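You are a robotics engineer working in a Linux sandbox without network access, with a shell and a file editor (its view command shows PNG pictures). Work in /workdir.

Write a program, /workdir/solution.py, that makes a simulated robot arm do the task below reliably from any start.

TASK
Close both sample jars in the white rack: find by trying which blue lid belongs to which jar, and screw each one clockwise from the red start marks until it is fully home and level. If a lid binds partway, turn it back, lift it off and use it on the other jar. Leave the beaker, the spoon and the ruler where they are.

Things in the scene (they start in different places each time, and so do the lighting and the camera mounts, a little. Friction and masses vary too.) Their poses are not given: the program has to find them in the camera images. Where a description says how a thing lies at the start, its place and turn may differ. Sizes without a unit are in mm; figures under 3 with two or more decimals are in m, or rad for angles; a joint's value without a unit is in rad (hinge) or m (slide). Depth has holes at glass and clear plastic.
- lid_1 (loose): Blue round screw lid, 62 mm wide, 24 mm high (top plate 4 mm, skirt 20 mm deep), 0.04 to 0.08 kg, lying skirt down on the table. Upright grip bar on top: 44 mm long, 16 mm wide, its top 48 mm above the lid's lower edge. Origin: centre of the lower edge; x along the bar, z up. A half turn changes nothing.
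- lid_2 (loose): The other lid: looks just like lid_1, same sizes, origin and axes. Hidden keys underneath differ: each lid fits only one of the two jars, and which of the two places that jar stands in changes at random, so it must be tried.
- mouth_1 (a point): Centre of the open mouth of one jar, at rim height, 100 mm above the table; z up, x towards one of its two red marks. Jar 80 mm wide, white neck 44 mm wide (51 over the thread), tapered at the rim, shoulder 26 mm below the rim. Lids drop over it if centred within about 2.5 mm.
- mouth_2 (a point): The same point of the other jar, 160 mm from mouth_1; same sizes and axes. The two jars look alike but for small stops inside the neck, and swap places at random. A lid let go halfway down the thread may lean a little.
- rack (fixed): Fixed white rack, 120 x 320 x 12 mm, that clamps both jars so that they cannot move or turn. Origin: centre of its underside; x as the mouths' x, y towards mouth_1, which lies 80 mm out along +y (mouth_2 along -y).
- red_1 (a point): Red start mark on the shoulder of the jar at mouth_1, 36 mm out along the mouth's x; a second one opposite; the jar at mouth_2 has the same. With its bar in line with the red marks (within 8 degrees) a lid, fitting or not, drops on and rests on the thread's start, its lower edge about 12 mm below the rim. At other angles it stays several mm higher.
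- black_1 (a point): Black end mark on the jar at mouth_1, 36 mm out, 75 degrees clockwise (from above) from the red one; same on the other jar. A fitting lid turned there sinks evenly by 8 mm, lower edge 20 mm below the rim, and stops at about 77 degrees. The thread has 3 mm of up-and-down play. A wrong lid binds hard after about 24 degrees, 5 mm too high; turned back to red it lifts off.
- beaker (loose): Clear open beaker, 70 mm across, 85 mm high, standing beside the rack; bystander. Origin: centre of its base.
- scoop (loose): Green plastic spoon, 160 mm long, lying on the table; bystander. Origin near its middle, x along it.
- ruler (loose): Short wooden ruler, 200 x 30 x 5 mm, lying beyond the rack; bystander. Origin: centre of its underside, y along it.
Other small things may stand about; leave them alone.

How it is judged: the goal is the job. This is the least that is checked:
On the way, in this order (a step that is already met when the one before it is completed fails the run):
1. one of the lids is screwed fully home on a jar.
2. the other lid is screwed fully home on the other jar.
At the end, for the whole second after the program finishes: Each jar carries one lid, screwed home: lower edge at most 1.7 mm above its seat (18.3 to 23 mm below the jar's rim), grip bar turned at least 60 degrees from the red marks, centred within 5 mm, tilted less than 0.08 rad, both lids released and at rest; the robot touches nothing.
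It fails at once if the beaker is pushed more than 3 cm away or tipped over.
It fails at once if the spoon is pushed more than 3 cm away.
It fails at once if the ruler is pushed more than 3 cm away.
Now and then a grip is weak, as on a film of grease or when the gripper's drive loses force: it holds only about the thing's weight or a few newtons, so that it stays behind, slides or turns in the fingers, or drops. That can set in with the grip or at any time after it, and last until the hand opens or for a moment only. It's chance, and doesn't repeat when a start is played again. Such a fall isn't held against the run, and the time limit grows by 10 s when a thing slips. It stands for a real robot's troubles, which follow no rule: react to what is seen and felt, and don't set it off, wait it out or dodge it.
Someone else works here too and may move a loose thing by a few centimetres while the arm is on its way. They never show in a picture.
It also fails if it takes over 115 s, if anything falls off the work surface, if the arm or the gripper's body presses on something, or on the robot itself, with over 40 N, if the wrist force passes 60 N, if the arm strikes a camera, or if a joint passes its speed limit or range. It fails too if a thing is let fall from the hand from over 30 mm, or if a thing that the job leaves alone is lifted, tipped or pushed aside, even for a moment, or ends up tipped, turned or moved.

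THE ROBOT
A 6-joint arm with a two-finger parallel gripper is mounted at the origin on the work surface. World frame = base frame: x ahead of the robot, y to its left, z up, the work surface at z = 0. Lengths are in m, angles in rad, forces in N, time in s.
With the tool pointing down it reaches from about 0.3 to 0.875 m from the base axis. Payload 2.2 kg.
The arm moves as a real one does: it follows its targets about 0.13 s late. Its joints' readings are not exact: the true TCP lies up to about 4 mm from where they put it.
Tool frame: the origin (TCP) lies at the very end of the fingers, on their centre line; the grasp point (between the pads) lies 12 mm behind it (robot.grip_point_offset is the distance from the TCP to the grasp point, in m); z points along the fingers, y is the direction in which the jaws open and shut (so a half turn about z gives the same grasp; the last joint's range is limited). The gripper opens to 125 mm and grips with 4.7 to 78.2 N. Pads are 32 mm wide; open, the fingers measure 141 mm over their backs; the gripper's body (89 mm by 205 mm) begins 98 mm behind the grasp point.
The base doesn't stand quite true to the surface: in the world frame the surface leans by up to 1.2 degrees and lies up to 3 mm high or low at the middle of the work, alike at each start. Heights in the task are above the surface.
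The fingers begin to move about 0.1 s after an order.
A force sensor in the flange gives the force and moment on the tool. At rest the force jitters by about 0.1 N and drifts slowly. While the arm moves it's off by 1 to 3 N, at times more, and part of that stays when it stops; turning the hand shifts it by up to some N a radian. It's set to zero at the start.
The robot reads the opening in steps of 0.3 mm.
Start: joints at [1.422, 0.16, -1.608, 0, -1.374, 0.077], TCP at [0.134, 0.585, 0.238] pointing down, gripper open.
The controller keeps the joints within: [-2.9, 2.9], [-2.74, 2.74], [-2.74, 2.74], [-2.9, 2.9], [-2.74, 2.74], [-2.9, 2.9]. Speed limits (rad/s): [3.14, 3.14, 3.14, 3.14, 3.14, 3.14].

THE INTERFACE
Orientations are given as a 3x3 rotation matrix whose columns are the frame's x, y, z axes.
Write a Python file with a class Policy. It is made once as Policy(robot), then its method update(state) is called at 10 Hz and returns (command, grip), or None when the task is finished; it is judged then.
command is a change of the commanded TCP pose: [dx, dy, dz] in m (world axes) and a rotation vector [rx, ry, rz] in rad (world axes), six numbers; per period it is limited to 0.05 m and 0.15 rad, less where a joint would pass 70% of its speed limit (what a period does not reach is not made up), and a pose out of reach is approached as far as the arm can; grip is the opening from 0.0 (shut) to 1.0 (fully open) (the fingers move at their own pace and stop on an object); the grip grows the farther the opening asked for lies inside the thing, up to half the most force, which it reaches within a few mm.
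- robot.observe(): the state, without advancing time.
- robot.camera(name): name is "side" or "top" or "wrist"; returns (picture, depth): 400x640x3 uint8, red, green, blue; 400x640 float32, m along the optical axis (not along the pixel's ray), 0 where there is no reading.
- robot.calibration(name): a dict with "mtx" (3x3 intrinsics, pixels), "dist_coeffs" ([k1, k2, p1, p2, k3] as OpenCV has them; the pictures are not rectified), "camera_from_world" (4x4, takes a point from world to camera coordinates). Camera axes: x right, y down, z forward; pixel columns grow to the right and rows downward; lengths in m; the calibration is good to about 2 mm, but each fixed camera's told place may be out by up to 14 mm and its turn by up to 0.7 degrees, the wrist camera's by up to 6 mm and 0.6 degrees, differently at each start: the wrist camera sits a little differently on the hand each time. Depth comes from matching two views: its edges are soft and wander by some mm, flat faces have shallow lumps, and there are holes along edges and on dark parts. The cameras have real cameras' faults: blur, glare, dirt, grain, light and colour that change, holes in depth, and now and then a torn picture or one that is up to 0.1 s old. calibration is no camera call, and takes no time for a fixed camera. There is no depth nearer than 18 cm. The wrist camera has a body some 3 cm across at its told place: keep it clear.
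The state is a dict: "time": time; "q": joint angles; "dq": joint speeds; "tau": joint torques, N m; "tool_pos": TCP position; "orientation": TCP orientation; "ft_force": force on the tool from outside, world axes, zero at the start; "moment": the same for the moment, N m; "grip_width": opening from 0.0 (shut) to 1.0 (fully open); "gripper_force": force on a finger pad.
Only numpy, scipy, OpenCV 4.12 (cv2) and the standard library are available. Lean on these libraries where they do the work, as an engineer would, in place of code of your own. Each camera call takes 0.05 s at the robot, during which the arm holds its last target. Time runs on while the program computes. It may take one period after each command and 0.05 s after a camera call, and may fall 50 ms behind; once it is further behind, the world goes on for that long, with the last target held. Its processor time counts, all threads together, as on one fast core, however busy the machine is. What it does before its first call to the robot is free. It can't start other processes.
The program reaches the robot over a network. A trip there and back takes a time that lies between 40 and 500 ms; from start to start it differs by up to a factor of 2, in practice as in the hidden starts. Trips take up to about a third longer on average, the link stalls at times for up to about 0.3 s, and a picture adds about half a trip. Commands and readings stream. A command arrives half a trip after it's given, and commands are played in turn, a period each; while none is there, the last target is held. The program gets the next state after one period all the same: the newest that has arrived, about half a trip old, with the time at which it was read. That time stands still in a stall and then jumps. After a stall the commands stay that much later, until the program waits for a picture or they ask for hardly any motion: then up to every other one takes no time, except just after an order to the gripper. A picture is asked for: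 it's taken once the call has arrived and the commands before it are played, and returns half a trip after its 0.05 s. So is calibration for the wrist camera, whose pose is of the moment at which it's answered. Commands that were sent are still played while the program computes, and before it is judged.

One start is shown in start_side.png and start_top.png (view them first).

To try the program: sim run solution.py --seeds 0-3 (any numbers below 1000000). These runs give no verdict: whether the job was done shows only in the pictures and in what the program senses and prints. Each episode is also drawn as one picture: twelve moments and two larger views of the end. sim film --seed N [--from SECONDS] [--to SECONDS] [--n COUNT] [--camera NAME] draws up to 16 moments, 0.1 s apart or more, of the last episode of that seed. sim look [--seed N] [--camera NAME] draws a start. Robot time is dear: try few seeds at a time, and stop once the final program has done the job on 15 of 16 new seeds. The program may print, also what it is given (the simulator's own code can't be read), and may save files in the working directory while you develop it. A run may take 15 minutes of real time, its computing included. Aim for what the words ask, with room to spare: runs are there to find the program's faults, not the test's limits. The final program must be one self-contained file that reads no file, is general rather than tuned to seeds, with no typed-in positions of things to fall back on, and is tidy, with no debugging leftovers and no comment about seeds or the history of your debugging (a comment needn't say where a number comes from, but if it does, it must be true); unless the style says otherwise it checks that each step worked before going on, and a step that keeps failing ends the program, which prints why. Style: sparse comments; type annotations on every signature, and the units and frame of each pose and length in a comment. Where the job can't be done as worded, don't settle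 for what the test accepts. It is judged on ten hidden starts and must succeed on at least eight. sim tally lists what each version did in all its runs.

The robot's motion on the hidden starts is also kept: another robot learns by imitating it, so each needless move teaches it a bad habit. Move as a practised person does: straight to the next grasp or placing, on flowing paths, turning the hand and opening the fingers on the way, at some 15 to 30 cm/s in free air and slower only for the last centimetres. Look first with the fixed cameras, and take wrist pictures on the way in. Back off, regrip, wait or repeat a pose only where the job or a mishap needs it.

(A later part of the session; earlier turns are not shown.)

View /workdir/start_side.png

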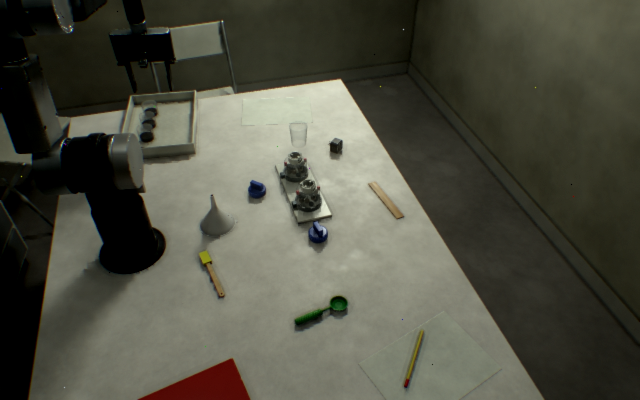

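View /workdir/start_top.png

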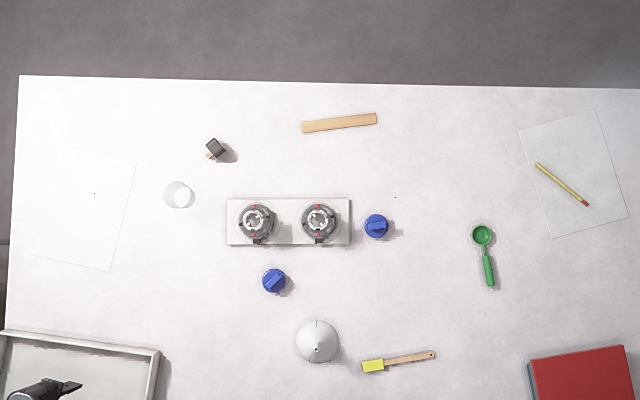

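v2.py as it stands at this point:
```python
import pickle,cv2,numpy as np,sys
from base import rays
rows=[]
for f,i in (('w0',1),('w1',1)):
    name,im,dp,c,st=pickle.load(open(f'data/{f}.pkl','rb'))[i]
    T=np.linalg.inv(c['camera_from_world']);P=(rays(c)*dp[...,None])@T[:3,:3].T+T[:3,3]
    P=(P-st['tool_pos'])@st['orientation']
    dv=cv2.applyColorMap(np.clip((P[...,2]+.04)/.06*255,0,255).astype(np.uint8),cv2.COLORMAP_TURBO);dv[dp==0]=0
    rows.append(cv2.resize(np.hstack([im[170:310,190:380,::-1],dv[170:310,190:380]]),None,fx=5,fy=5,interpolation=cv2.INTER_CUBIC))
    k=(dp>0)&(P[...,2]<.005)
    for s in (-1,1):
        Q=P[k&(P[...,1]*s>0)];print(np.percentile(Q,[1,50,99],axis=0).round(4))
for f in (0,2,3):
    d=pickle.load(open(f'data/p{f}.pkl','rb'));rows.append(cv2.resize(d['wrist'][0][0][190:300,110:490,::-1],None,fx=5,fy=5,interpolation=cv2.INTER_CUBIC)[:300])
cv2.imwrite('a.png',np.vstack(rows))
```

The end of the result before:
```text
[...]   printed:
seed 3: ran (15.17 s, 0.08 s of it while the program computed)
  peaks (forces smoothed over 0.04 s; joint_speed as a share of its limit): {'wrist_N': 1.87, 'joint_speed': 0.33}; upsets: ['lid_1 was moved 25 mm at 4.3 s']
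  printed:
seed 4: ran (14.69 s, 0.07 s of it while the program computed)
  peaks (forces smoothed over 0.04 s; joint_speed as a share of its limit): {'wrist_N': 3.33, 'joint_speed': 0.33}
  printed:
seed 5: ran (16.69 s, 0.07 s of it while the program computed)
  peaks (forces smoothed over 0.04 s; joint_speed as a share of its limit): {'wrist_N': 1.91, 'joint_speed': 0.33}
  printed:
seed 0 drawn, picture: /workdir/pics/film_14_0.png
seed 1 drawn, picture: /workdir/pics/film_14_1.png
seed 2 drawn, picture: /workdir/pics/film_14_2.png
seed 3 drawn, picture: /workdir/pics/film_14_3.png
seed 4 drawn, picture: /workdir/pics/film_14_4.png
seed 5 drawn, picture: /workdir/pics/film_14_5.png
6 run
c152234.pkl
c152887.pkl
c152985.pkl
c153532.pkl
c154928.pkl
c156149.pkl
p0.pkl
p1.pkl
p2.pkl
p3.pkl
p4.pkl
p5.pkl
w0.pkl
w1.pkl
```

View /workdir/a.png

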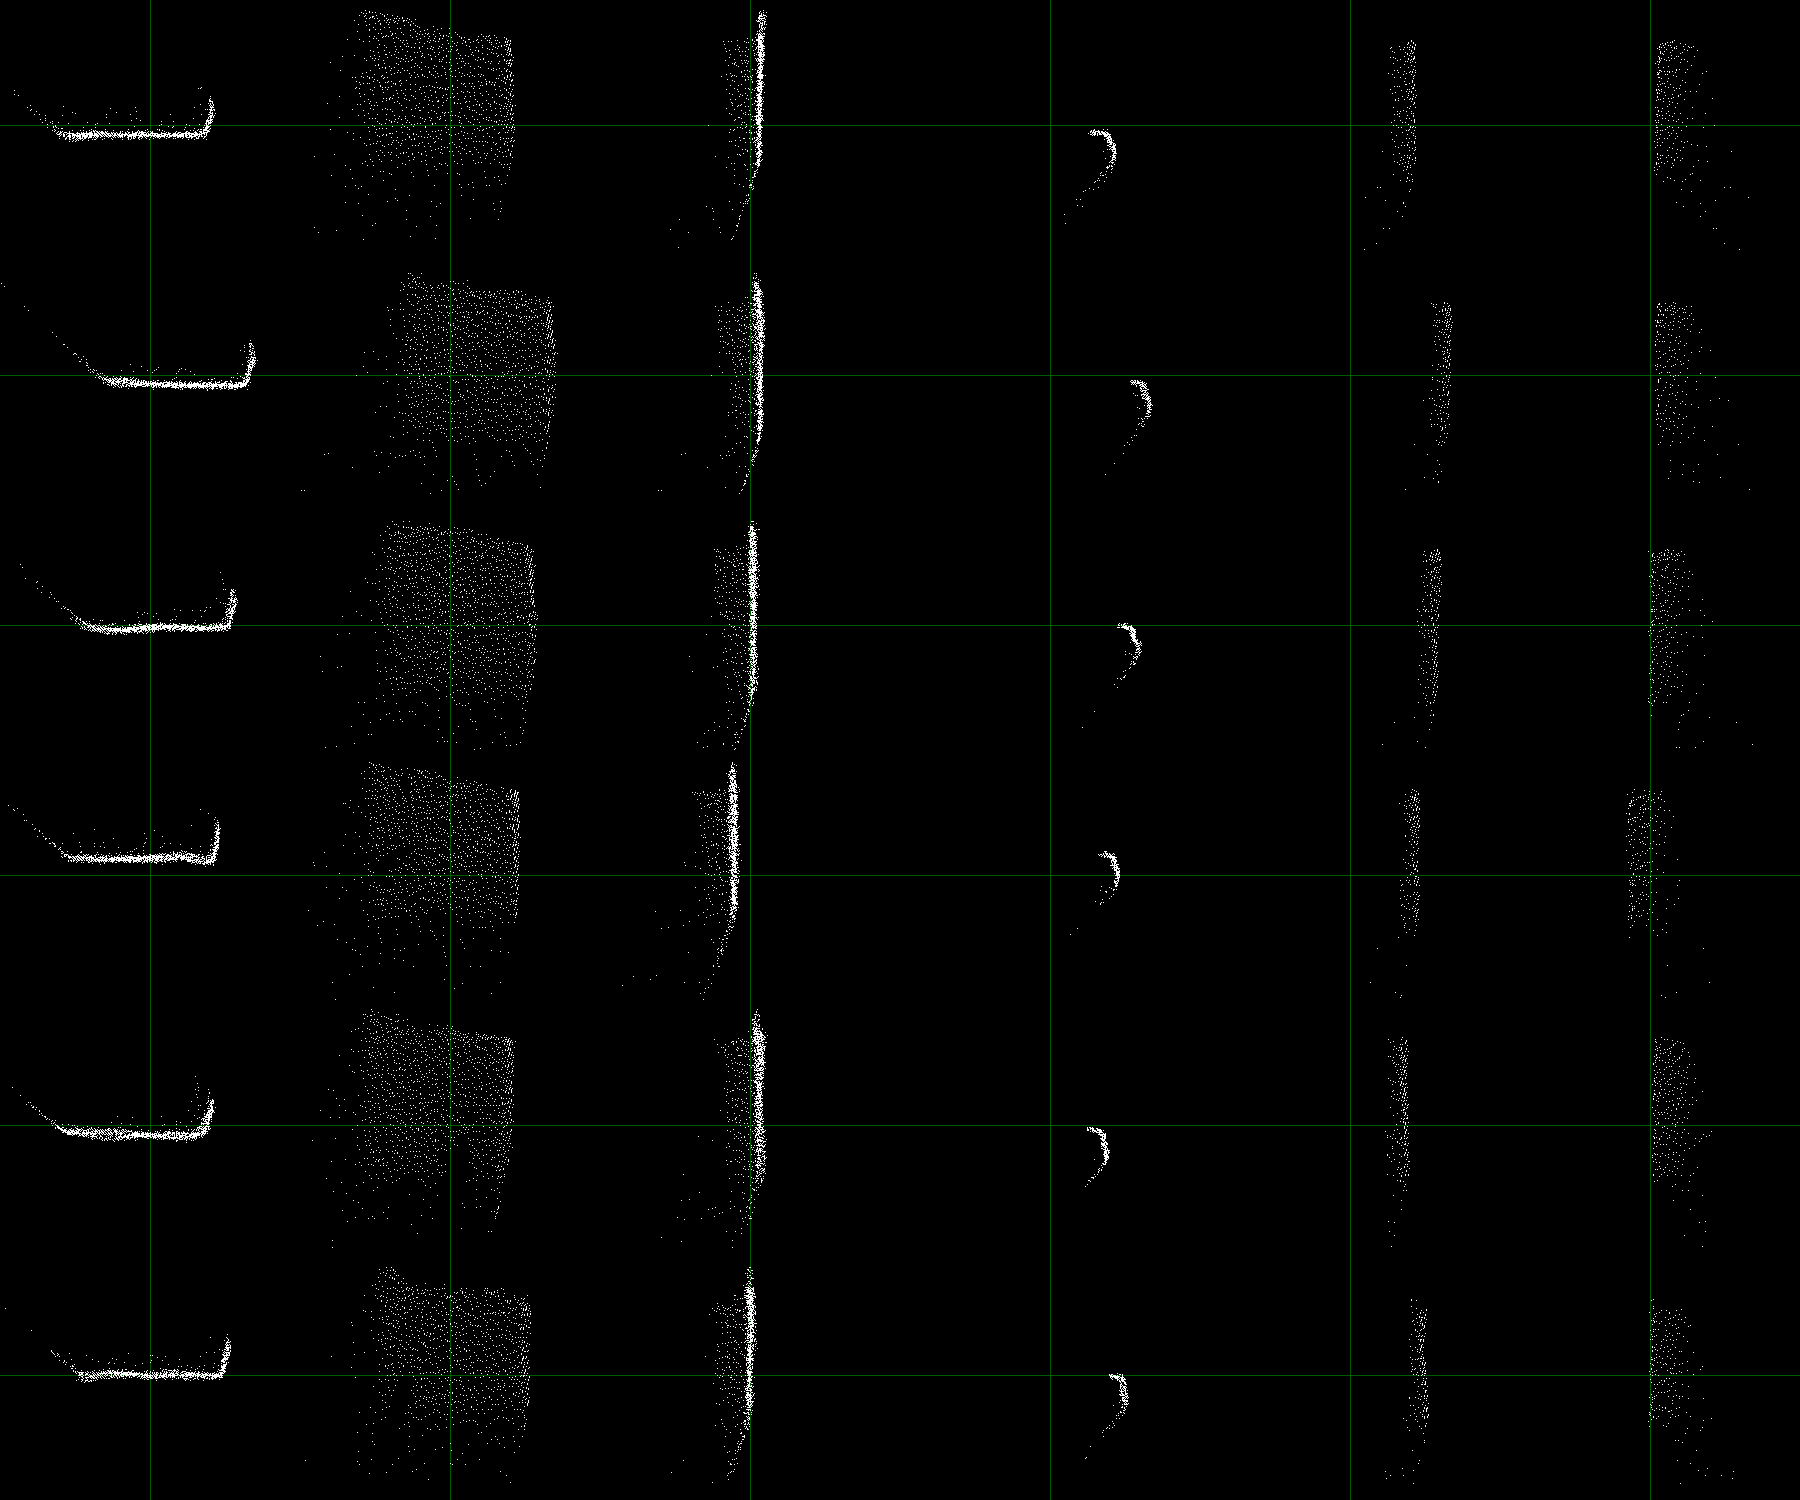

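```bash
cd /workdir; cat > part1.py <<'E'
"""Screws two keyed lids onto two jars, finding by trial which lid fits which jar.

Lengths are in m, angles in rad, forces in N and moments in N m. Poses are in the world frame
unless a comment says otherwise. A yaw is counter-clockwise from world x, seen from above.
"""
from __future__ import annotations

from collections.abc import Generator
from dataclasses import dataclass
from typing import Any, TypeVar

import cv2
import numpy as np
from scipy import ndimage
from scipy.optimize import least_squares
from scipy.spatial.transform import Rotation

Array = np.ndarray
T = TypeVar("T")
Steps = Generator[tuple[Array, float], None, T]

# Lid, m; heights above its lower edge.
LID_RADIUS = 0.031
PLATE_TOP = 0.024
BAR_TOP = 0.048
BAR_LENGTH = 0.044
BAR_WIDTH = 0.016

# Jars, m; heights above the table.
RIM_HEIGHT = 0.100
MARK_HEIGHT = 0.077
MARK_RADIUS = 0.036
NECK_RADII = (0.018, 0.0255)
JAR_SPACING = 0.160

# Gripper, m, tool frame.
FULL_OPENING = 0.125
PAD_FRONT = 0.016


class Failure(Exception):
    """A step that cannot be recovered."""


@dataclass
class Place:
    """Origin of a lid or a jar's mouth (m, world) and the yaw of its x axis (rad)."""

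    pos: Array
    yaw: float


def heading(yaw: float) -> Array:
    """Horizontal unit vector (world) at a yaw."""
    return np.array([np.cos(yaw), np.sin(yaw), 0.0])


def nearest_half_turn(yaw: float, reference: float) -> float:
    return float(yaw + np.pi * np.round((reference - yaw) / np.pi))


def transform(rot: Array, pos: Array) -> Array:
    """4x4 pose from a rotation matrix and a position (m)."""
    pose = np.eye(4)
    pose[:3, :3], pose[:3, 3] = rot, pos
    return pose


def fit_plane(points: Array, tolerances: tuple[float, ...]) -> Array:
    """[a, b, c] of z = a x + b y + c (m) through most of the points, in their own frame."""
    design = np.c_[points[:, :2], np.ones(len(points))]
    plane = np.array([0.0, 0.0, np.median(points[:, 2])])
    for tolerance in tolerances:
        near = np.abs(design @ plane - points[:, 2]) < tolerance
        plane = np.linalg.lstsq(design[near], points[near, 2], rcond=None)[0]
    return plane


def plane_normal(plane: Array) -> Array:
    normal = np.array([-plane[0], -plane[1], 1.0])
    return normal / np.linalg.norm(normal)


class Lens:
    """A camera's intrinsics, with the ray (camera frame, z = 1) of each pixel."""

    def __init__(self, calibration: dict[str, Array]) -> None:
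        self.mtx, self.dist = calibration["mtx"], calibration["dist_coeffs"]
        x, y = cv2.initInverseRectificationMap(self.mtx, self.dist, None, np.eye(3), (640, 400), cv2.CV_32FC1)
        self.rays = np.dstack([x, y, np.ones_like(x)])


class View:
    """A picture as points (m) in the frame in which the camera's 4x4 pose is given."""

    def __init__(self, picture: Array, depth: Array, lens: Lens, pose: Array) -> None:
        self.picture, self.lens, self.pose = picture.astype(np.float32), lens, pose
        self.eye = pose[:3, 3]
        self.rays = cv2.transform(lens.rays, pose[:3, :3])
        self.points = self.rays * depth[..., None] + self.eye.astype(np.float32)
        self.valid = depth > 0

    def project(self, points: Array) -> Array:
        """Pixel (column, row) of each point."""
        local = (points.reshape(-1, 3) - self.eye) @ self.pose[:3, :3]
        pixels = cv2.projectPoints(local, np.zeros(3), np.zeros(3), self.lens.mtx, self.lens.dist)[0]
        return pixels.reshape(*points.shape[:-1], 2)

    def sample(self, image: Array, points: Array) -> Array:
        pixels = self.project(points)
        return ndimage.map_coordinates(image, [pixels[..., 1], pixels[..., 0]], order=1, mode="nearest")

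    def table(self) -> tuple[Array, Array]:
        """The table's plane, and each pixel's height above it (m, NaN without depth)."""
        points = self.points[::5, ::5][self.valid[::5, ::5]]
        points = points[np.abs(points[:, 2]) < 0.05]
        if len(points) < 200:
            raise Failure("the table is not in view")
        plane = fit_plane(points, (0.012, 0.007, 0.005, 0.004))
        height = self.points @ np.float32([-plane[0], -plane[1], 1]) - np.float32(plane[2])
        return plane, np.where(self.valid, height, np.nan)

    def blueness(self) -> Array:
        """Per pixel: about 0 for grey and 0.5 to 1 for a lid, whatever the light's colour."""
        colour = cv2.GaussianBlur(self.picture, (0, 0), 0.8)
        colour /= np.median(colour[100:300:4, ::4].reshape(-1, 3), axis=0) + 1
        red, green, blue = cv2.split(colour)
        return (blue - np.maximum(red, green)) / ((red + green + blue) / 3 + 0.08)


def fingertip_error(view: View, opening: float) -> Array | None:
    """Where the open fingers seem to be less where they are (m); view and result in the tool frame."""
    points = view.points[view.valid & (np.abs(view.points[..., 2] + 0.02) < 0.009)]
    left, right = (points[np.abs(points[:, 1] - side * opening / 2) < 0.015] for side in (-1, 1))
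    if min(len(left), len(right)) < 40:
        return None
    x = np.mean([np.percentile(left[:, 0], 96), np.percentile(right[:, 0], 80)]) - PAD_FRONT
    face = left[np.abs(left[:, 0] - x) < 0.011]
    if len(face) < 20:
        return None
    y = np.median(face[:, 1]) + opening / 2
    zs = np.arange(-0.012, 0.012, 0.00025)
    ends = []
    for side in (-1, 1):
        grid = np.stack(np.broadcast_arrays(
            x + np.linspace(-0.008, 0.01, 20), y + side * opening / 2, zs[:, None]), axis=-1)
        profile = view.sample(view.picture[..., 1], grid).mean(axis=1)
        ends.append(zs[np.argmax(ndimage.gaussian_filter1d(profile, 4, order=1))])
    error = np.array([x, y, np.mean(ends)])
    return error if np.abs(error).max() < 0.011 else None


def ring_scores(mask: Array, pixel: float) -> Array:
    """How much a mask (pixels of the given size, m) looks like a jar's neck around each pixel."""
    reach = np.arange(-round(0.034 / pixel), round(0.034 / pixel) + 1) * pixel
    radius = np.hypot(*np.meshgrid(reach, reach))
    ring = (radius > NECK_RADII[0]) & (radius < NECK_RADII[1])
    clear = (radius < 0.011) | ((radius > 0.028) & (radius < 0.034))
    return cv2.filter2D(mask.astype(np.float32), -1, ring / ring.sum() - clear / clear.sum())


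def find_mouth(view: View, guess: Place) -> Place | None:
    """The open jar within a few cm of the guess, from its neck and marks in a wrist picture."""
    plane, height = view.table()
    near = np.linalg.norm(view.points[..., :2] - guess.pos[:2], axis=-1) < 0.08
    neck = view.points[near & (height > 0.086) & (height < 0.106)]
    marks = view.points[near & (np.abs(height - MARK_HEIGHT) < 0.005)]
    edges = np.linspace(-0.08, 0.08, 81)
    cells = np.histogram2d(*(neck[:, :2] - guess.pos[:2]).T, bins=(edges, edges))[0]
    scores = ring_scores(cells > 2, 0.002)
    if scores.max() < 0.35:
        return None
    centre = guess.pos[:2] + edges[list(np.unravel_index(scores.argmax(), scores.shape))] + 0.001
    neck = neck[np.linalg.norm(neck[:, :2] - centre, axis=1) < 0.03]
    marks = marks[np.abs(np.linalg.norm(marks[:, :2] - centre, axis=1) - MARK_RADIUS) < 0.007]
    return neck, marks, centre, plane
E
cat > t1.py <<'E'
from part1 import *
import pickle,glob,base,time
np.set_printoptions(precision=2,suppress=True)
rows=[]
for f in sorted(glob.glob('data/c*.pkl')):
    ps,tp=pickle.load(open(f,'rb'))
    name,im,dp,c,st=ps[0];t=time.time();L=Lens(c);print(time.time()-t,abs(L.rays-base.rays(c)).max())
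    H=np.linalg.inv(c['camera_from_world']@transform(st['orientation'],st['tool_pos']))
    e=fingertip_error(View(im,dp,L,H),st['grip_width']*.125);print(f,e*1000)
    J,_,pl=base.top(*tp);J=sorted([j[0] for j in J[:2]],key=lambda p:-p[1]);d=J[0]-J[1];ry=np.arctan2(-d[0],d[1])
    H[:3,3]-=e;r=[]
    for name,im,dp,c,st in ps[1:]:
        v=View(im,dp,L,transform(st['orientation'],st['tool_pos'])@H)
        n,m,ce,p=find_mouth(v,Place(J[0],ry));print(ce*1000,p*1000,(p@[*ce,1]*1000).round(1))
        I=np.zeros((400,400,3),np.uint8)
        for q in np.r_[n,m]:
            h=q[2]-p@[*q[:2],1];x=Rotation.from_rotvec([0,0,-ry]).apply(q-[*ce,0])
            cv2.circle(I,(int(200-x[1]*4500),int(200-x[0]*4500)),1,cv2.applyColorMap(np.uint8([[np.clip((h-.07)/.035*255,0,255)]]),cv2.COLORMAP_TURBO)[0,0].tolist(),-1)
        for R in (18,25.5,36): cv2.circle(I,(200,200),int(R*4.5),(255,255,255))
        print('   mark h',np.median(m[:,2]-m[:,:2]@p[:2]-p[2])*1000,'neck',np.percentile(n[:,2]-n[:,:2]@p[:2]-p[2],[50,90])*1000)
        r.append(I)
    rows.append(np.hstack(r))
cv2.imwrite('a.png',np.vstack(rows[:4]))
E
python3 t1.py
```

View /workdir/a.png

```text
0.057207584381103516 0.0
data/c152234.pkl [-3.45  1.91 -2.62]
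[539.23 111.21] [ 9.74  2.86 -4.12] 1.5
   mark h 75.12112036183491 neck [97.52 99.31]
[541.23 111.21] [16.69 10.85 -8.9 ] 1.3
   mark h 75.22788742549544 neck [97.69 99.43]
[541.23 113.21] [16.7  10.83 -8.72] 1.5
   mark h 75.28725024842413 neck [97.49 99.38]
[541.23 113.21] [ 27.58   3.74 -13.97] 1.4
   mark h 75.15598627348257 neck [97.53 99.24]
0.04465651512145996 0.0
data/c152887.pkl [4.15 1.98 1.63]
[637.72 141.82] [17.01  0.16 -9.46] 1.4
   mark h 75.68950314033049 neck [98.14 99.87]
[637.72 143.82] [17.47  1.74 -9.89] 1.5
   mark h 75.58408425063772 neck [98.06 99.74]
[637.72 141.82] [16.98  1.53 -9.91] 1.1
   mark h 75.43622963539788 neck [97.83 99.6 ]
[637.72 143.82] [ 18.35   2.48 -10.6 ] 1.5
   mark h 75.55982414244296 neck [98.06 99.77]
0.04622507095336914 0.0
data/c152985.pkl [1.09 0.6  4.  ]
[571.36  13.78] [14.52 -2.07 -7.08] 1.2
   mark h 75.38767771736374 neck [97.93 99.65]
[569.36  13.78] [13.12  4.2  -6.45] 1.1
   mark h 75.42253618284317 neck [97.94 99.62]
[569.36  13.78] [13.71  4.42 -6.84] 1.0
   mark h 75.28668903229516 neck [97.77 99.37]
[571.36  13.78] [ 20.85   6.23 -10.76] 1.2
   mark h 75.31538448405314 neck [97.73 99.47]
0.04228544235229492 0.0
data/c153532.pkl [-2.48 -3.3  -0.75]
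[658.54  82.43] [15.85 -3.04 -5.49] 4.7
   mark h 74.98746929372471 neck [97.3  99.07]
[658.54  84.43] [13.89  3.16 -4.85] 4.6
   mark h 75.09040633453381 neck [97.6  99.31]
[658.54  84.43] [12.94  3.16 -4.03] 4.8
   mark h 75.09441154832238 neck [97.43 99.12]
[658.54  84.43] [19.29  6.54 -8.57] 4.7
   mark h 75.0645985742672 neck [97.34 99.17]
0.041670799255371094 0.0
data/c154928.pkl [-4.27  1.85  0.88]
[583.2   43.02] [21.17 -1.47 -9.73] 2.5
   mark h 75.09115925188392 neck [97.55 99.25]
[583.2   43.02] [15.95 -2.53 -6.57] 2.6
   mark h 75.17293639505002 neck [97.68 99.4 ]
[583.2   43.02] [14.86 -2.47 -6.04] 2.5
   mark h 75.26363423940258 neck [97.47 99.29]
[583.2   43.02] [14.4   2.4  -5.87] 2.6
   mark h 75.23806825986638 neck [97.48 99.17]
0.042882680892944336 0.0
data/c156149.pkl [-0.76 -0.04 -3.75]
[658.77 118.23] [12.42 -2.48 -7.81] 0.1
   mark h 75.86979857329261 neck [ 98.34 100.02]
[658.77 118.23] [13.92  6.4  -9.77] 0.2
   mark h 75.77614511048739 neck [ 98.42 100.18]
[656.77 118.23] [13.04  6.5  -9.77] -0.4
   mark h 75.6995631052131 neck [ 98.27 100.08]
[658.77 118.23] [ 22.67   6.95 -15.41] 0.3
   mark h 75.93174981675904 neck [ 98.39 100.06]
```

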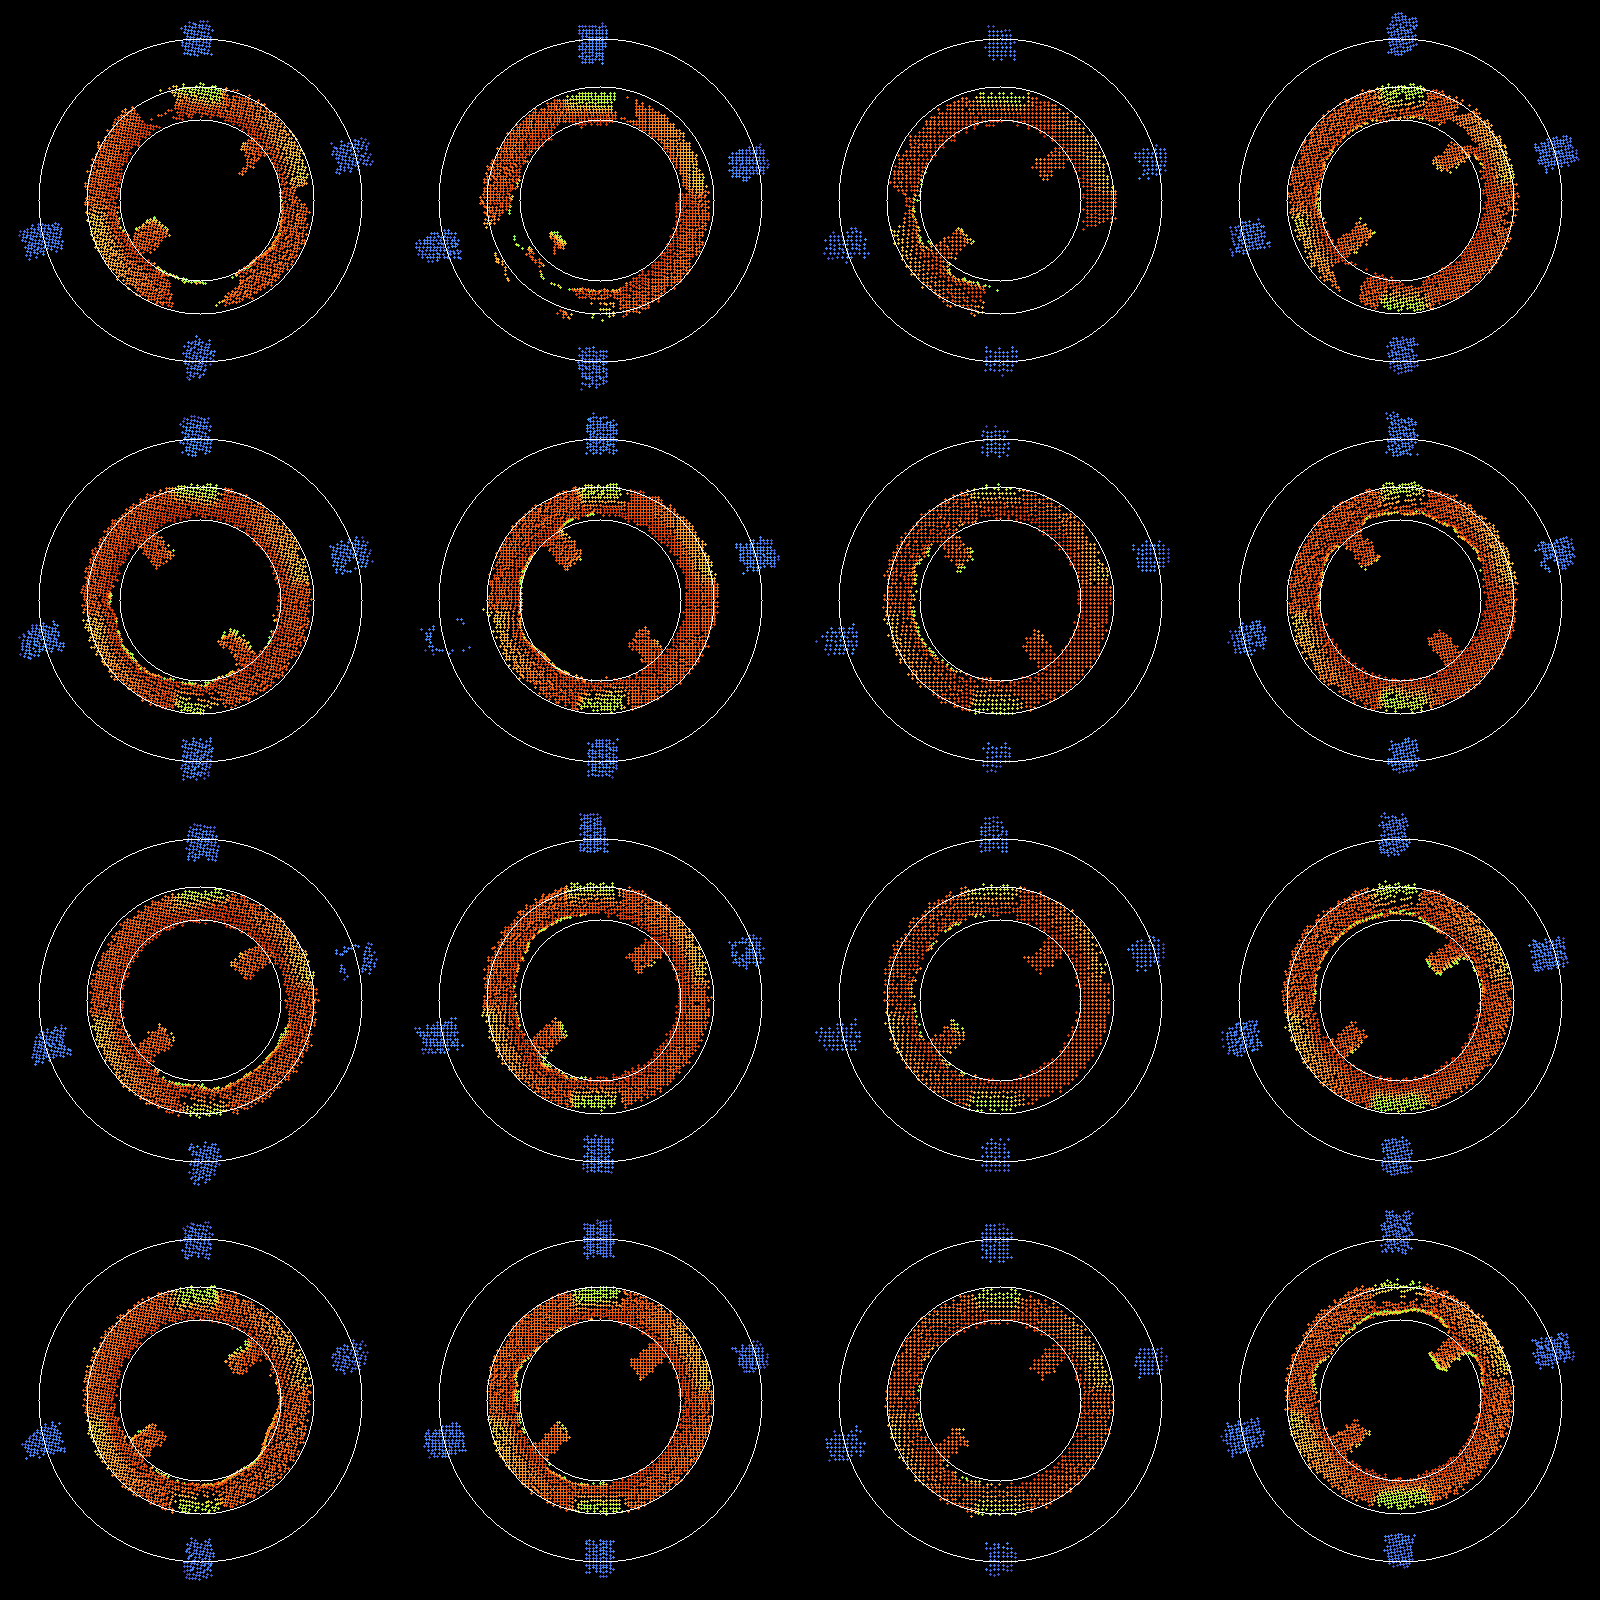

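```bash
cd /workdir; python3 - <<'E'
s=open('part1.py').read()
s=s.replace("MARK_HEIGHT = 0.077","MARK_HEIGHT = 0.0755").replace("NECK_RADII = (0.018, 0.0255)","MARK_HALF_SIZE = (0.0035, 0.0025)\nNECK_RADII = (0.0185, 0.0252)")
s=s.replace("JAR_SPACING = 0.160\n","JAR_SPACING = 0.160\nBLACK_MARK = np.radians(75)\n")
s=s.replace('''def heading(''','''@dataclass
class Lid(Place):
    """A lid as the wrist camera sees it, with the unit normal (world) of its top plate."""

    normal: Array


def heading(''',1)
s=s.replace('''def plane_normal(''','''def tilt_to(normal: Array) -> Array:
    """The smallest rotation that takes z to a unit normal."""
    return Rotation.align_vectors([normal], [[0.0, 0.0, 1.0]])[0].as_matrix()


def angle_between(a: Array, b: Array) -> float:
    return float(np.arccos(np.clip(a @ b, -1, 1)))


def outside_box(offsets: Array, yaw: float | Array, half_size: tuple[float, float]) -> Array:
    """Distance (m) by which 2D offsets from a rectangle's centre lie outside it."""
    along = offsets[..., 0] * np.cos(yaw) + offsets[..., 1] * np.sin(yaw)
    across = offsets[..., 1] * np.cos(yaw) - offsets[..., 0] * np.sin(yaw)
    return np.hypot(np.maximum(np.abs(along) - half_size[0], 0), np.maximum(np.abs(across) - half_size[1], 0))


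def plane_normal(''',1)
i=s.index("def find_mouth")
s=s[:i]+'''def find_mouth(view: View, guess: Place, up: Array) -> Place | None:
    """The open jar within a few cm of the guess, from its neck and marks in a wrist picture."""
    height = view.table()[1]
    frame = tilt_to(up)
    neck, marks = ((view.points[mask] - guess.pos) @ frame for mask in (
        (height > 0.086) & (height < 0.106), np.abs(height - MARK_HEIGHT) < 0.004))
    edges = np.linspace(-0.08, 0.08, 81)
    scores = ring_scores(np.histogram2d(*neck[:, :2].T, bins=(edges, edges))[0] > 2, 0.002)
    centre = edges[list(np.unravel_index(scores.argmax(), scores.shape))] + 0.001
    neck = neck[np.abs(np.linalg.norm(neck[:, :2] - centre, axis=1) - 0.022) < 0.006]
    marks = marks[np.abs(np.linalg.norm(marks[:, :2] - centre, axis=1) - MARK_RADIUS) < 0.006]
    if scores.max() < 0.45 or len(marks) < 60:
        return None

    def misfit(p: Array) -> Array:
        radius = np.linalg.norm(neck[:, :2] - p[:2], axis=1)
        off_marks = [outside_box(marks[:, :2] - p[:2] - MARK_RADIUS * heading(yaw)[:2], yaw, MARK_HALF_SIZE)
                     for yaw in p[2] - np.array([0, BLACK_MARK, np.pi, np.pi + BLACK_MARK])]
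        return np.r_[radius - np.clip(radius, *NECK_RADII), np.min(off_marks, axis=0)]

    fit = least_squares(misfit, [*centre, guess.yaw], loss="cauchy", f_scale=0.001, x_scale=[1, 1, 30], max_nfev=25)
    if np.mean(fit.fun[len(neck):] < 0.001) < 0.75:
        return None
    rim = np.mean([np.percentile(neck[:, 2], 90) + 0.0005, np.median(marks[:, 2]) + RIM_HEIGHT - MARK_HEIGHT])
    return Place(guess.pos + frame @ [*fit.x[:2], rim], float(fit.x[2]))


def lid_pixels(view: View, guess: Array, reach: float) -> Array | None:
    """Mask of the blue thing nearest to a guessed lid origin (m), if one is within reach (m)."""
    blue = view.blueness()
    count, labels, stats, _ = cv2.connectedComponentsWithStats((blue > BLUE).astype(np.uint8))
    gaps = {}
    for label in range(1, count):
        if stats[label, cv2.CC_STAT_AREA] > 400:
            points = view.points[(labels == label) & view.valid]
            if len(points) > 300:
                gaps[label] = np.linalg.norm(np.median(points, axis=0) - guess - [0, 0, PLATE_TOP])
    if not gaps or min(gaps.values()) > reach:
        return None
    return labels == min(gaps, key=gaps.get)


def find_lid(view: View, guess: Array, reach: float) -> Lid | None:
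    """The upright lid nearest to a guessed origin (m) in a wrist picture; it may be in the fingers."""
    mask = lid_pixels(view, guess, reach)
    if mask is None:
        return None

    # The top plate is the lowest large flat face.
    points = view.points[ndimage.binary_erosion(mask, iterations=2) & view.valid]
    if len(points) < 200:
        return None
    low = points[points[:, 2] < np.percentile(points[:, 2], 20) + 0.011]
    plane = fit_plane(low, (0.006, 0.003, 0.0015, 0.001, 0.001))
    on_plate = low[np.abs(low @ [-plane[0], -plane[1], 1] - plane[2]) < 0.001]
    if len(on_plate) < 0.25 * len(points):
        return None
    origin, normal = on_plate.mean(axis=0), plane_normal(plane)
    frame = tilt_to(normal)

    # The rays along the outline graze the skirt.
    outline = np.vstack(cv2.findContours(mask.astype(np.uint8), cv2.RETR_EXTERNAL, cv2.CHAIN_APPROX_NONE)[0])[:, 0]
    eye, rays = (view.eye - origin) @ frame, view.rays[outline[:, 1], outline[:, 0]] @ frame
    slopes = rays[:, :2] / -rays[:, 2:]
    top, skirt = eye[:2] + slopes * eye[2], slopes * PLATE_TOP

    def distances(centre: Array) -> Array:
        share = np.clip(np.sum((centre - top) * skirt, axis=-1) / (np.sum(skirt ** 2, axis=-1) + 1e-12), 0, 1)
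        return np.linalg.norm(top + share[..., None] * skirt - centre, axis=-1)

    grid = np.mgrid[-0.027:0.028:0.003, -0.027:0.028:0.003].reshape(2, -1).T
    gaps = distances(grid[:, None]) - LID_RADIUS
    start = grid[np.argmax(np.sum(np.abs(gaps) < 0.002, axis=1) - np.sum(gaps > 0.004, axis=1))]
    fit = least_squares(lambda p: distances(p[:2]) - p[2], [*start, LID_RADIUS], loss="cauchy", f_scale=0.0005)
    centre = fit.x[:2]
    on_circle = top[np.abs(fit.fun) < 0.001] - centre
    sectors = np.unique(np.arctan2(on_circle[:, 1], on_circle[:, 0]) // np.radians(10))
    if abs(fit.x[2] - LID_RADIUS) > 0.002 or len(sectors) < 14:
        return None

    local = (points - origin) @ frame
    bar = local[np.abs(local[:, 2] - (BAR_TOP - PLATE_TOP)) < 0.004, :2] - centre
    if len(bar) < 40:
        return None
    yaws = np.radians(np.arange(-90.0, 90.0))[:, None]
    cost = np.sum(outside_box(bar, yaws, (BAR_LENGTH / 2, 0.3 * BAR_WIDTH)) ** 2, axis=1)
    DBG.update(r=fit.x[2], sec=len(sectors), bar=len(bar), plate=len(on_plate) / len(points), mask=mask)
    return Lid(origin + frame @ [*centre, -PLATE_TOP], float(yaws[cost.argmin(), 0]), normal)


def survey(view: View) -> tuple[list[Place], list[Place]]:
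    """Rough places of the open jars and of the lids in the top camera's picture."""
    height = view.table()[1]
    pixel = (view.eye[2] - RIM_HEIGHT) / view.lens.mtx[0, 0]

    def above_table(row: float, column: float, z: float) -> Array:
        ray = view.rays[round(row), round(column)]
        return view.eye + ray * (z - view.eye[2]) / ray[2]

    scores = ring_scores((height > 0.082) & (height < 0.12), pixel)
    peaks = np.argwhere((scores > 0.35) & (scores == ndimage.maximum_filter(scores, 15)))
    necks = [above_table(*peak, RIM_HEIGHT) for peak in sorted(peaks, key=lambda p: -scores[tuple(p)])]
    jars = []
    for a, b in combinations(necks, 2):
        if abs(np.linalg.norm(a - b) - JAR_SPACING) < 0.015:
            yaw = nearest_half_turn(np.arctan2(*(a - b)[1::-1]) + np.pi / 2, np.arctan2(*(a + b)[1::-1]))
            jars = [Place(a, yaw), Place(b, yaw)]
            break

    blue = view.blueness()
    raised = np.nan_to_num(height) > 0.008
    count, labels, stats, centres = cv2.connectedComponentsWithStats(
        ndimage.binary_opening((blue > BLUE / 2) & (raised | ~view.valid), iterations=2).astype(np.uint8))
    lids = []
    for label in range(1, count):
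        width = 2 * pixel * np.sqrt(stats[label, cv2.CC_STAT_AREA] / np.pi)
        if not 0.04 < width < 0.08:
            continue
        mask = labels == label
        inner = ndimage.binary_erosion(mask) & view.valid
        if inner.sum() < 30 or not 0.028 < np.percentile(height[inner], 90) < 0.16:
            continue
        weights = np.maximum(height[inner] - np.median(height[inner]), 0)
        axis = np.linalg.eigh(np.cov(view.points[inner][:, :2].T, aweights=weights))[1][:, 1]
        base = max(np.percentile(height[inner], 90) - BAR_TOP, 0.0)
        pos = above_table(*centres[label][::-1], base + PLATE_TOP) - [0, 0, PLATE_TOP]
        lids.append((np.median(blue[mask]), Place(pos, float(np.arctan2(axis[1], axis[0])))))
    return jars, [lid for _, lid in sorted(lids, key=lambda item: -item[0])[:2]]
'''
s=s.replace("from typing","from itertools import combinations\nfrom typing").replace("BAR_WIDTH = 0.016\n","BAR_WIDTH = 0.016\nBLUE = 0.2  # least blueness of a lid's pixels\nDBG = {}\n")
open('part1.py','w').write(s)
E
cat > t1.py <<'E'
from part1 import *
import pickle,glob,base,time
np.set_printoptions(precision=2,suppress=True)
up=np.array([-.015,-.003,1]);up/=np.linalg.norm(up)
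for f in sorted(glob.glob('data/c*.pkl')):
    ps,tp=pickle.load(open(f,'rb'))
    name,im,dp,c,st=ps[0];L=Lens(c)
    H=np.linalg.inv(c['camera_from_world']@transform(st['orientation'],st['tool_pos']))
    e=fingertip_error(View(im,dp,L,H),st['grip_width']*.125);print(f,e*1000)
    LT=Lens(tp[2]);t=time.time();J,Ls=survey(View(tp[0],tp[1],LT,np.linalg.inv(tp[2]['camera_from_world'])));print('  ',time.time()-t,[(l.pos*1000,round(np.degrees(l.yaw))) for l in Ls],np.degrees(J[0].yaw))
    J.sort(key=lambda j:-j.pos[1]);H[:3,3]-=e;A=[];b=[]
    for name,im,dp,c,st in ps[1:]:
        t=time.time();v=View(im,dp,L,transform(st['orientation'],st['tool_pos'])@H)
        m=find_mouth(v,J[0],up);print('  ',m.pos*1000,np.degrees(m.yaw).round(1),round(time.time()-t,3))
        A.append(np.c_[np.eye(2),st['orientation'][:2,:2]]);b.append(m.pos[:2])
        for l in Ls:
            DBG.clear();t=time.time();q=find_lid(v,l.pos,.07)
            if q: print('        lid',q.pos*1000,round(np.degrees(q.yaw)),q.normal*57,[round(float(DBG[k]),4) for k in ('r','sec','bar','plate')],round(time.time()-t,3))
    print('  residual handeye',np.linalg.lstsq(np.vstack(A),np.hstack(b))[0][2:]*1000)
for f in ('w0','w1'):
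    ps=pickle.load(open(f'data/{f}.pkl','rb'))
    for name,im,dp,c,st in ps:
        v=View(im,dp,L,np.linalg.inv(c['camera_from_world']));DBG.clear();q=find_lid(v,st['tool_pos']-[0,0,.1 if name[:3]=='lid' else .03],.07)
        print(name,q and ((q.pos-st['tool_pos'])@st['orientation']*1000,q.pos*1000,round(np.degrees(q.yaw)),q.normal*57,[round(float(DBG[k]),4) for k in ('r','sec','bar','plate')]))
E
python3 t1.py
```

```text
data/c152234.pkl [-3.45  1.91 -2.62]
   0.04151630401611328 [(array([ 478.73, -209.01,    0.  ]), 73), (array([410.48, 200.31,   0.  ]), 170)] -13.923429648658601
   [539.58 111.34 101.19] -13.7 0.019
   [540.07 112.63 101.18] -13.7 0.018
   [539.97 113.17 101.4 ] -13.9 0.016
   [541.57 112.49 101.11] -13.7 0.014
  residual handeye [-0.84 -0.88]
data/c152887.pkl [4.15 1.98 1.63]
   0.033046722412109375 [(array([ 495.33, -125.52,    0.  ]), 96), (array([350.09, 305.96,   0.  ]), 51)] -6.560333605022839
   [637.96 142.53 101.72] -6.4 0.017
   [637.99 143.11 101.68] -6.4 0.016
        lid [ 498.28 -130.91   -1.26] -88 [-0.63  0.43 56.99] [0.0294, 31.0, 739.0, 0.2889] 0.02
   [637.67 142.51 101.18] -6.3 0.015
        lid [ 498.26 -130.8    -1.28] -88 [-0.62  1.13 56.99] [0.0292, 31.0, 453.0, 0.2883] 0.015
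   [638.15 143.06 101.64] -6.3 0.015
  residual handeye [-0.27 -0.04]
data/c152985.pkl [1.09 0.6  4.  ]
   0.033170461654663086 [(array([388.62, 277.98,   0.  ]), 157), (array([ 380.08, -189.04,    0.  ]), 150)] -12.135375149369244
   [570.26  13.04 101.18] -11.7 0.016
   [570.44  14.41 101.14] -11.4 0.016
        lid [ 390.45 -202.93   -1.22] -24 [ 1.49  2.64 56.92] [0.0294, 28.0, 643.0, 0.2609] 0.019
   [570.1   14.53 100.89] -11.7 0.015
   [571.96  14.47 101.19] -11.7 0.015
  residual handeye [-0.96 -0.68]
data/c153532.pkl [-2.48 -3.3  -0.75]
   0.03504824638366699 [(array([ 517.42, -145.57,    0.  ]), 50), (array([488.36, 204.68,   0.  ]), 108)] 13.591845944070599
   [658.26  83.17 104.23] 13.1 0.018
        lid [504.7  183.02   1.99] -70 [-0.41 -0.08 57.  ] [0.0293, 28.0, 1014.0, 0.3444] 0.019
   [658.24  84.54 104.28] 13.0 0.018
   [657.62  84.33 104.35] 13.4 0.018
   [659.53  84.87 104.34] 13.3 0.017
        lid [506.34 185.52   2.4 ] -70 [-0.68 -1.   56.99] [0.029, 33.0, 722.0, 0.3771] 0.016
  residual handeye [-0.78 -0.8 ]
data/c154928.pkl [-4.27  1.85  0.88]
   0.03459644317626953 [(array([452.75, 229.85,   0.  ]), 107), (array([ 372.75, -267.31,    0.  ]), -146)] -11.882151451525313
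   [583.86  42.91 102.25] -11.9 0.015
   [583.33  43.29 102.45] -12.0 0.016
   [582.78  42.89 102.3 ] -11.8 0.016
   [583.7   44.   102.38] -11.9 0.014
  residual handeye [-0.59  0.3 ]
data/c156149.pkl [-0.76 -0.04 -3.75]
   0.0357208251953125 [(array([497.61, -51.42,   0.  ]), 135), (array([364.19, 221.02,   0.  ]), 52)] 2.2419932178728104
   [657.67 118.28 100.49] 2.4 0.018
   [658.1  118.49 100.64] 2.3 0.014
   [657.4  118.42  99.99] 2.3 0.015
   [658.17 118.22 100.87] 2.4 0.016
        lid [487.72 -16.11  -4.13] -44 [-0.9   0.24 56.99] [0.0292, 30.0, 1029.0, 0.3056] 0.019
  residual handeye [-0.02 -0.25]
lid (array([-10.64,  -2.13, 108.8 ]), array([ 475.44, -218.65,    1.96]), 71, array([-0.74,  0.42, 56.99]), [0.0297, 36.0, 1009.0, 0.4395])
lid (array([-10.3 ,   6.7 , 109.08]), array([399.89, 198.84,   1.77]), -13, array([-0.5 , -0.68, 56.99]), [0.0293, 34.0, 743.0, 0.5345])
lid2 (array([-9.37,  5.86, 73.22]), array([400.39, 198.85,   1.95]), -14, array([-0.68, -0.5 , 56.99]), [0.029, 29.0, 1036.0, 0.4678])
grasp (array([-12.44,  -0.29,  29.85]), array([397.81, 201.52,   1.47]), -21, array([-0.83, -0.26, 56.99]), [0.0305, 24.0, 474.0, 0.4695])
lift (array([-12.49,  -0.33,  29.55]), array([397.07, 201.1 , 130.23]), -21, array([-0.7 , -0.03, 57.  ]), [0.0309, 24.0, 484.0, 0.4582])
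jar (array([-12.39,  -0.35,  29.63]), array([476.43, 131.83, 120.13]), -14, array([-0.69, -0.37, 56.99]), [0.0308, 23.0, 477.0, 0.4474])
jar (array([-12.37,  -0.05,  29.75]), array([438.64, -23.92, 120.83]), -14, array([-0.67, -0.34, 57.  ]), [0.0305, 22.0, 475.0, 0.458])
jar (array([-12.32,  -0.43,  29.66]), array([457.5 , -28.57, 120.25]), -15, array([-0.38, -0.51, 57.  ]), [0.0306, 25.0, 471.0, 0.4567])
jar (array([-12.67,  -0.06,  29.7 ]), array([496.11, -38.48, 120.09]), -14, array([-0.85, -0.37, 56.99]), [0.0308, 24.0, 463.0, 0.4575])
lid (array([-10.76,  21.14, 108.26]), array([ 528.82, -167.5 ,    2.67]), 50, array([-0.47,  0.64, 56.99]), [0.0299, 32.0, 376.0, 0.5327])
lid (array([ 18.51,  -4.82, 108.  ]), array([506.9 , 189.86,   2.85]), -70, array([-1.13, -0.32, 56.99]), [0.0297, 35.0, 1124.0, 0.5131])
lid2 (array([18.91, -5.61, 72.3 ]), array([507.18, 189.78,   2.96]), -71, array([-0.99, -0.45, 56.99]), [0.0297, 36.0, 1461.0, 0.5083])
grasp (array([ 1.23, -4.82, 28.86]), array([511.98, 189.44,   2.8 ]), -76, array([-0.76, -0.61, 56.99]), [0.0295, 28.0, 831.0, 0.5053])
lift None
jar (array([ 2.52, -4.02, 28.83]), array([587.11,  92.74, 120.93]), 15, array([ 0.86, -1.03, 56.98]), [0.0298, 27.0, 992.0, 0.4781])
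jar (array([ 2.27, -4.22, 28.96]), array([621.48, -59.42, 121.27]), 14, array([ 0.61, -0.81, 56.99]), [0.0298, 27.0, 998.0, 0.4832])
jar (array([ 2.06, -4.26, 28.89]), array([640.62, -55.22, 121.08]), 14, array([ 0.79, -0.85, 56.99]), [0.0299, 27.0, 1017.0, 0.4644])
jar (array([ 2.05, -4.28, 28.89]), array([679.44, -46.35, 120.84]), 14, array([ 0.76, -0.86, 56.99]), [0.0299, 27.0, 999.0, 0.4761])
```

```bash
cd /workdir; cat > t2.py <<'E'
from part1 import *
import pickle,glob
rows=[]
for f,i in (('w1',4),('c154928',1),('c154928',4),('c152234',4)):
    ps=pickle.load(open(f'data/{f}.pkl','rb'));ps=ps[0] if f[0]=='c' else ps
    name,im,dp,c,st=ps[i];v=View(im,dp,Lens(c),np.linalg.inv(c['camera_from_world']))
    b=v.blueness();o=im[...,::-1].copy();o[dp==0]//=2
    rows.append(np.hstack([im[...,::-1],o,cv2.applyColorMap(np.clip(b*255,0,255).astype(np.uint8),cv2.COLORMAP_TURBO)]))
cv2.imwrite('a.png',np.vstack(rows))
E
python3 t2.py
```

View /workdir/a.png

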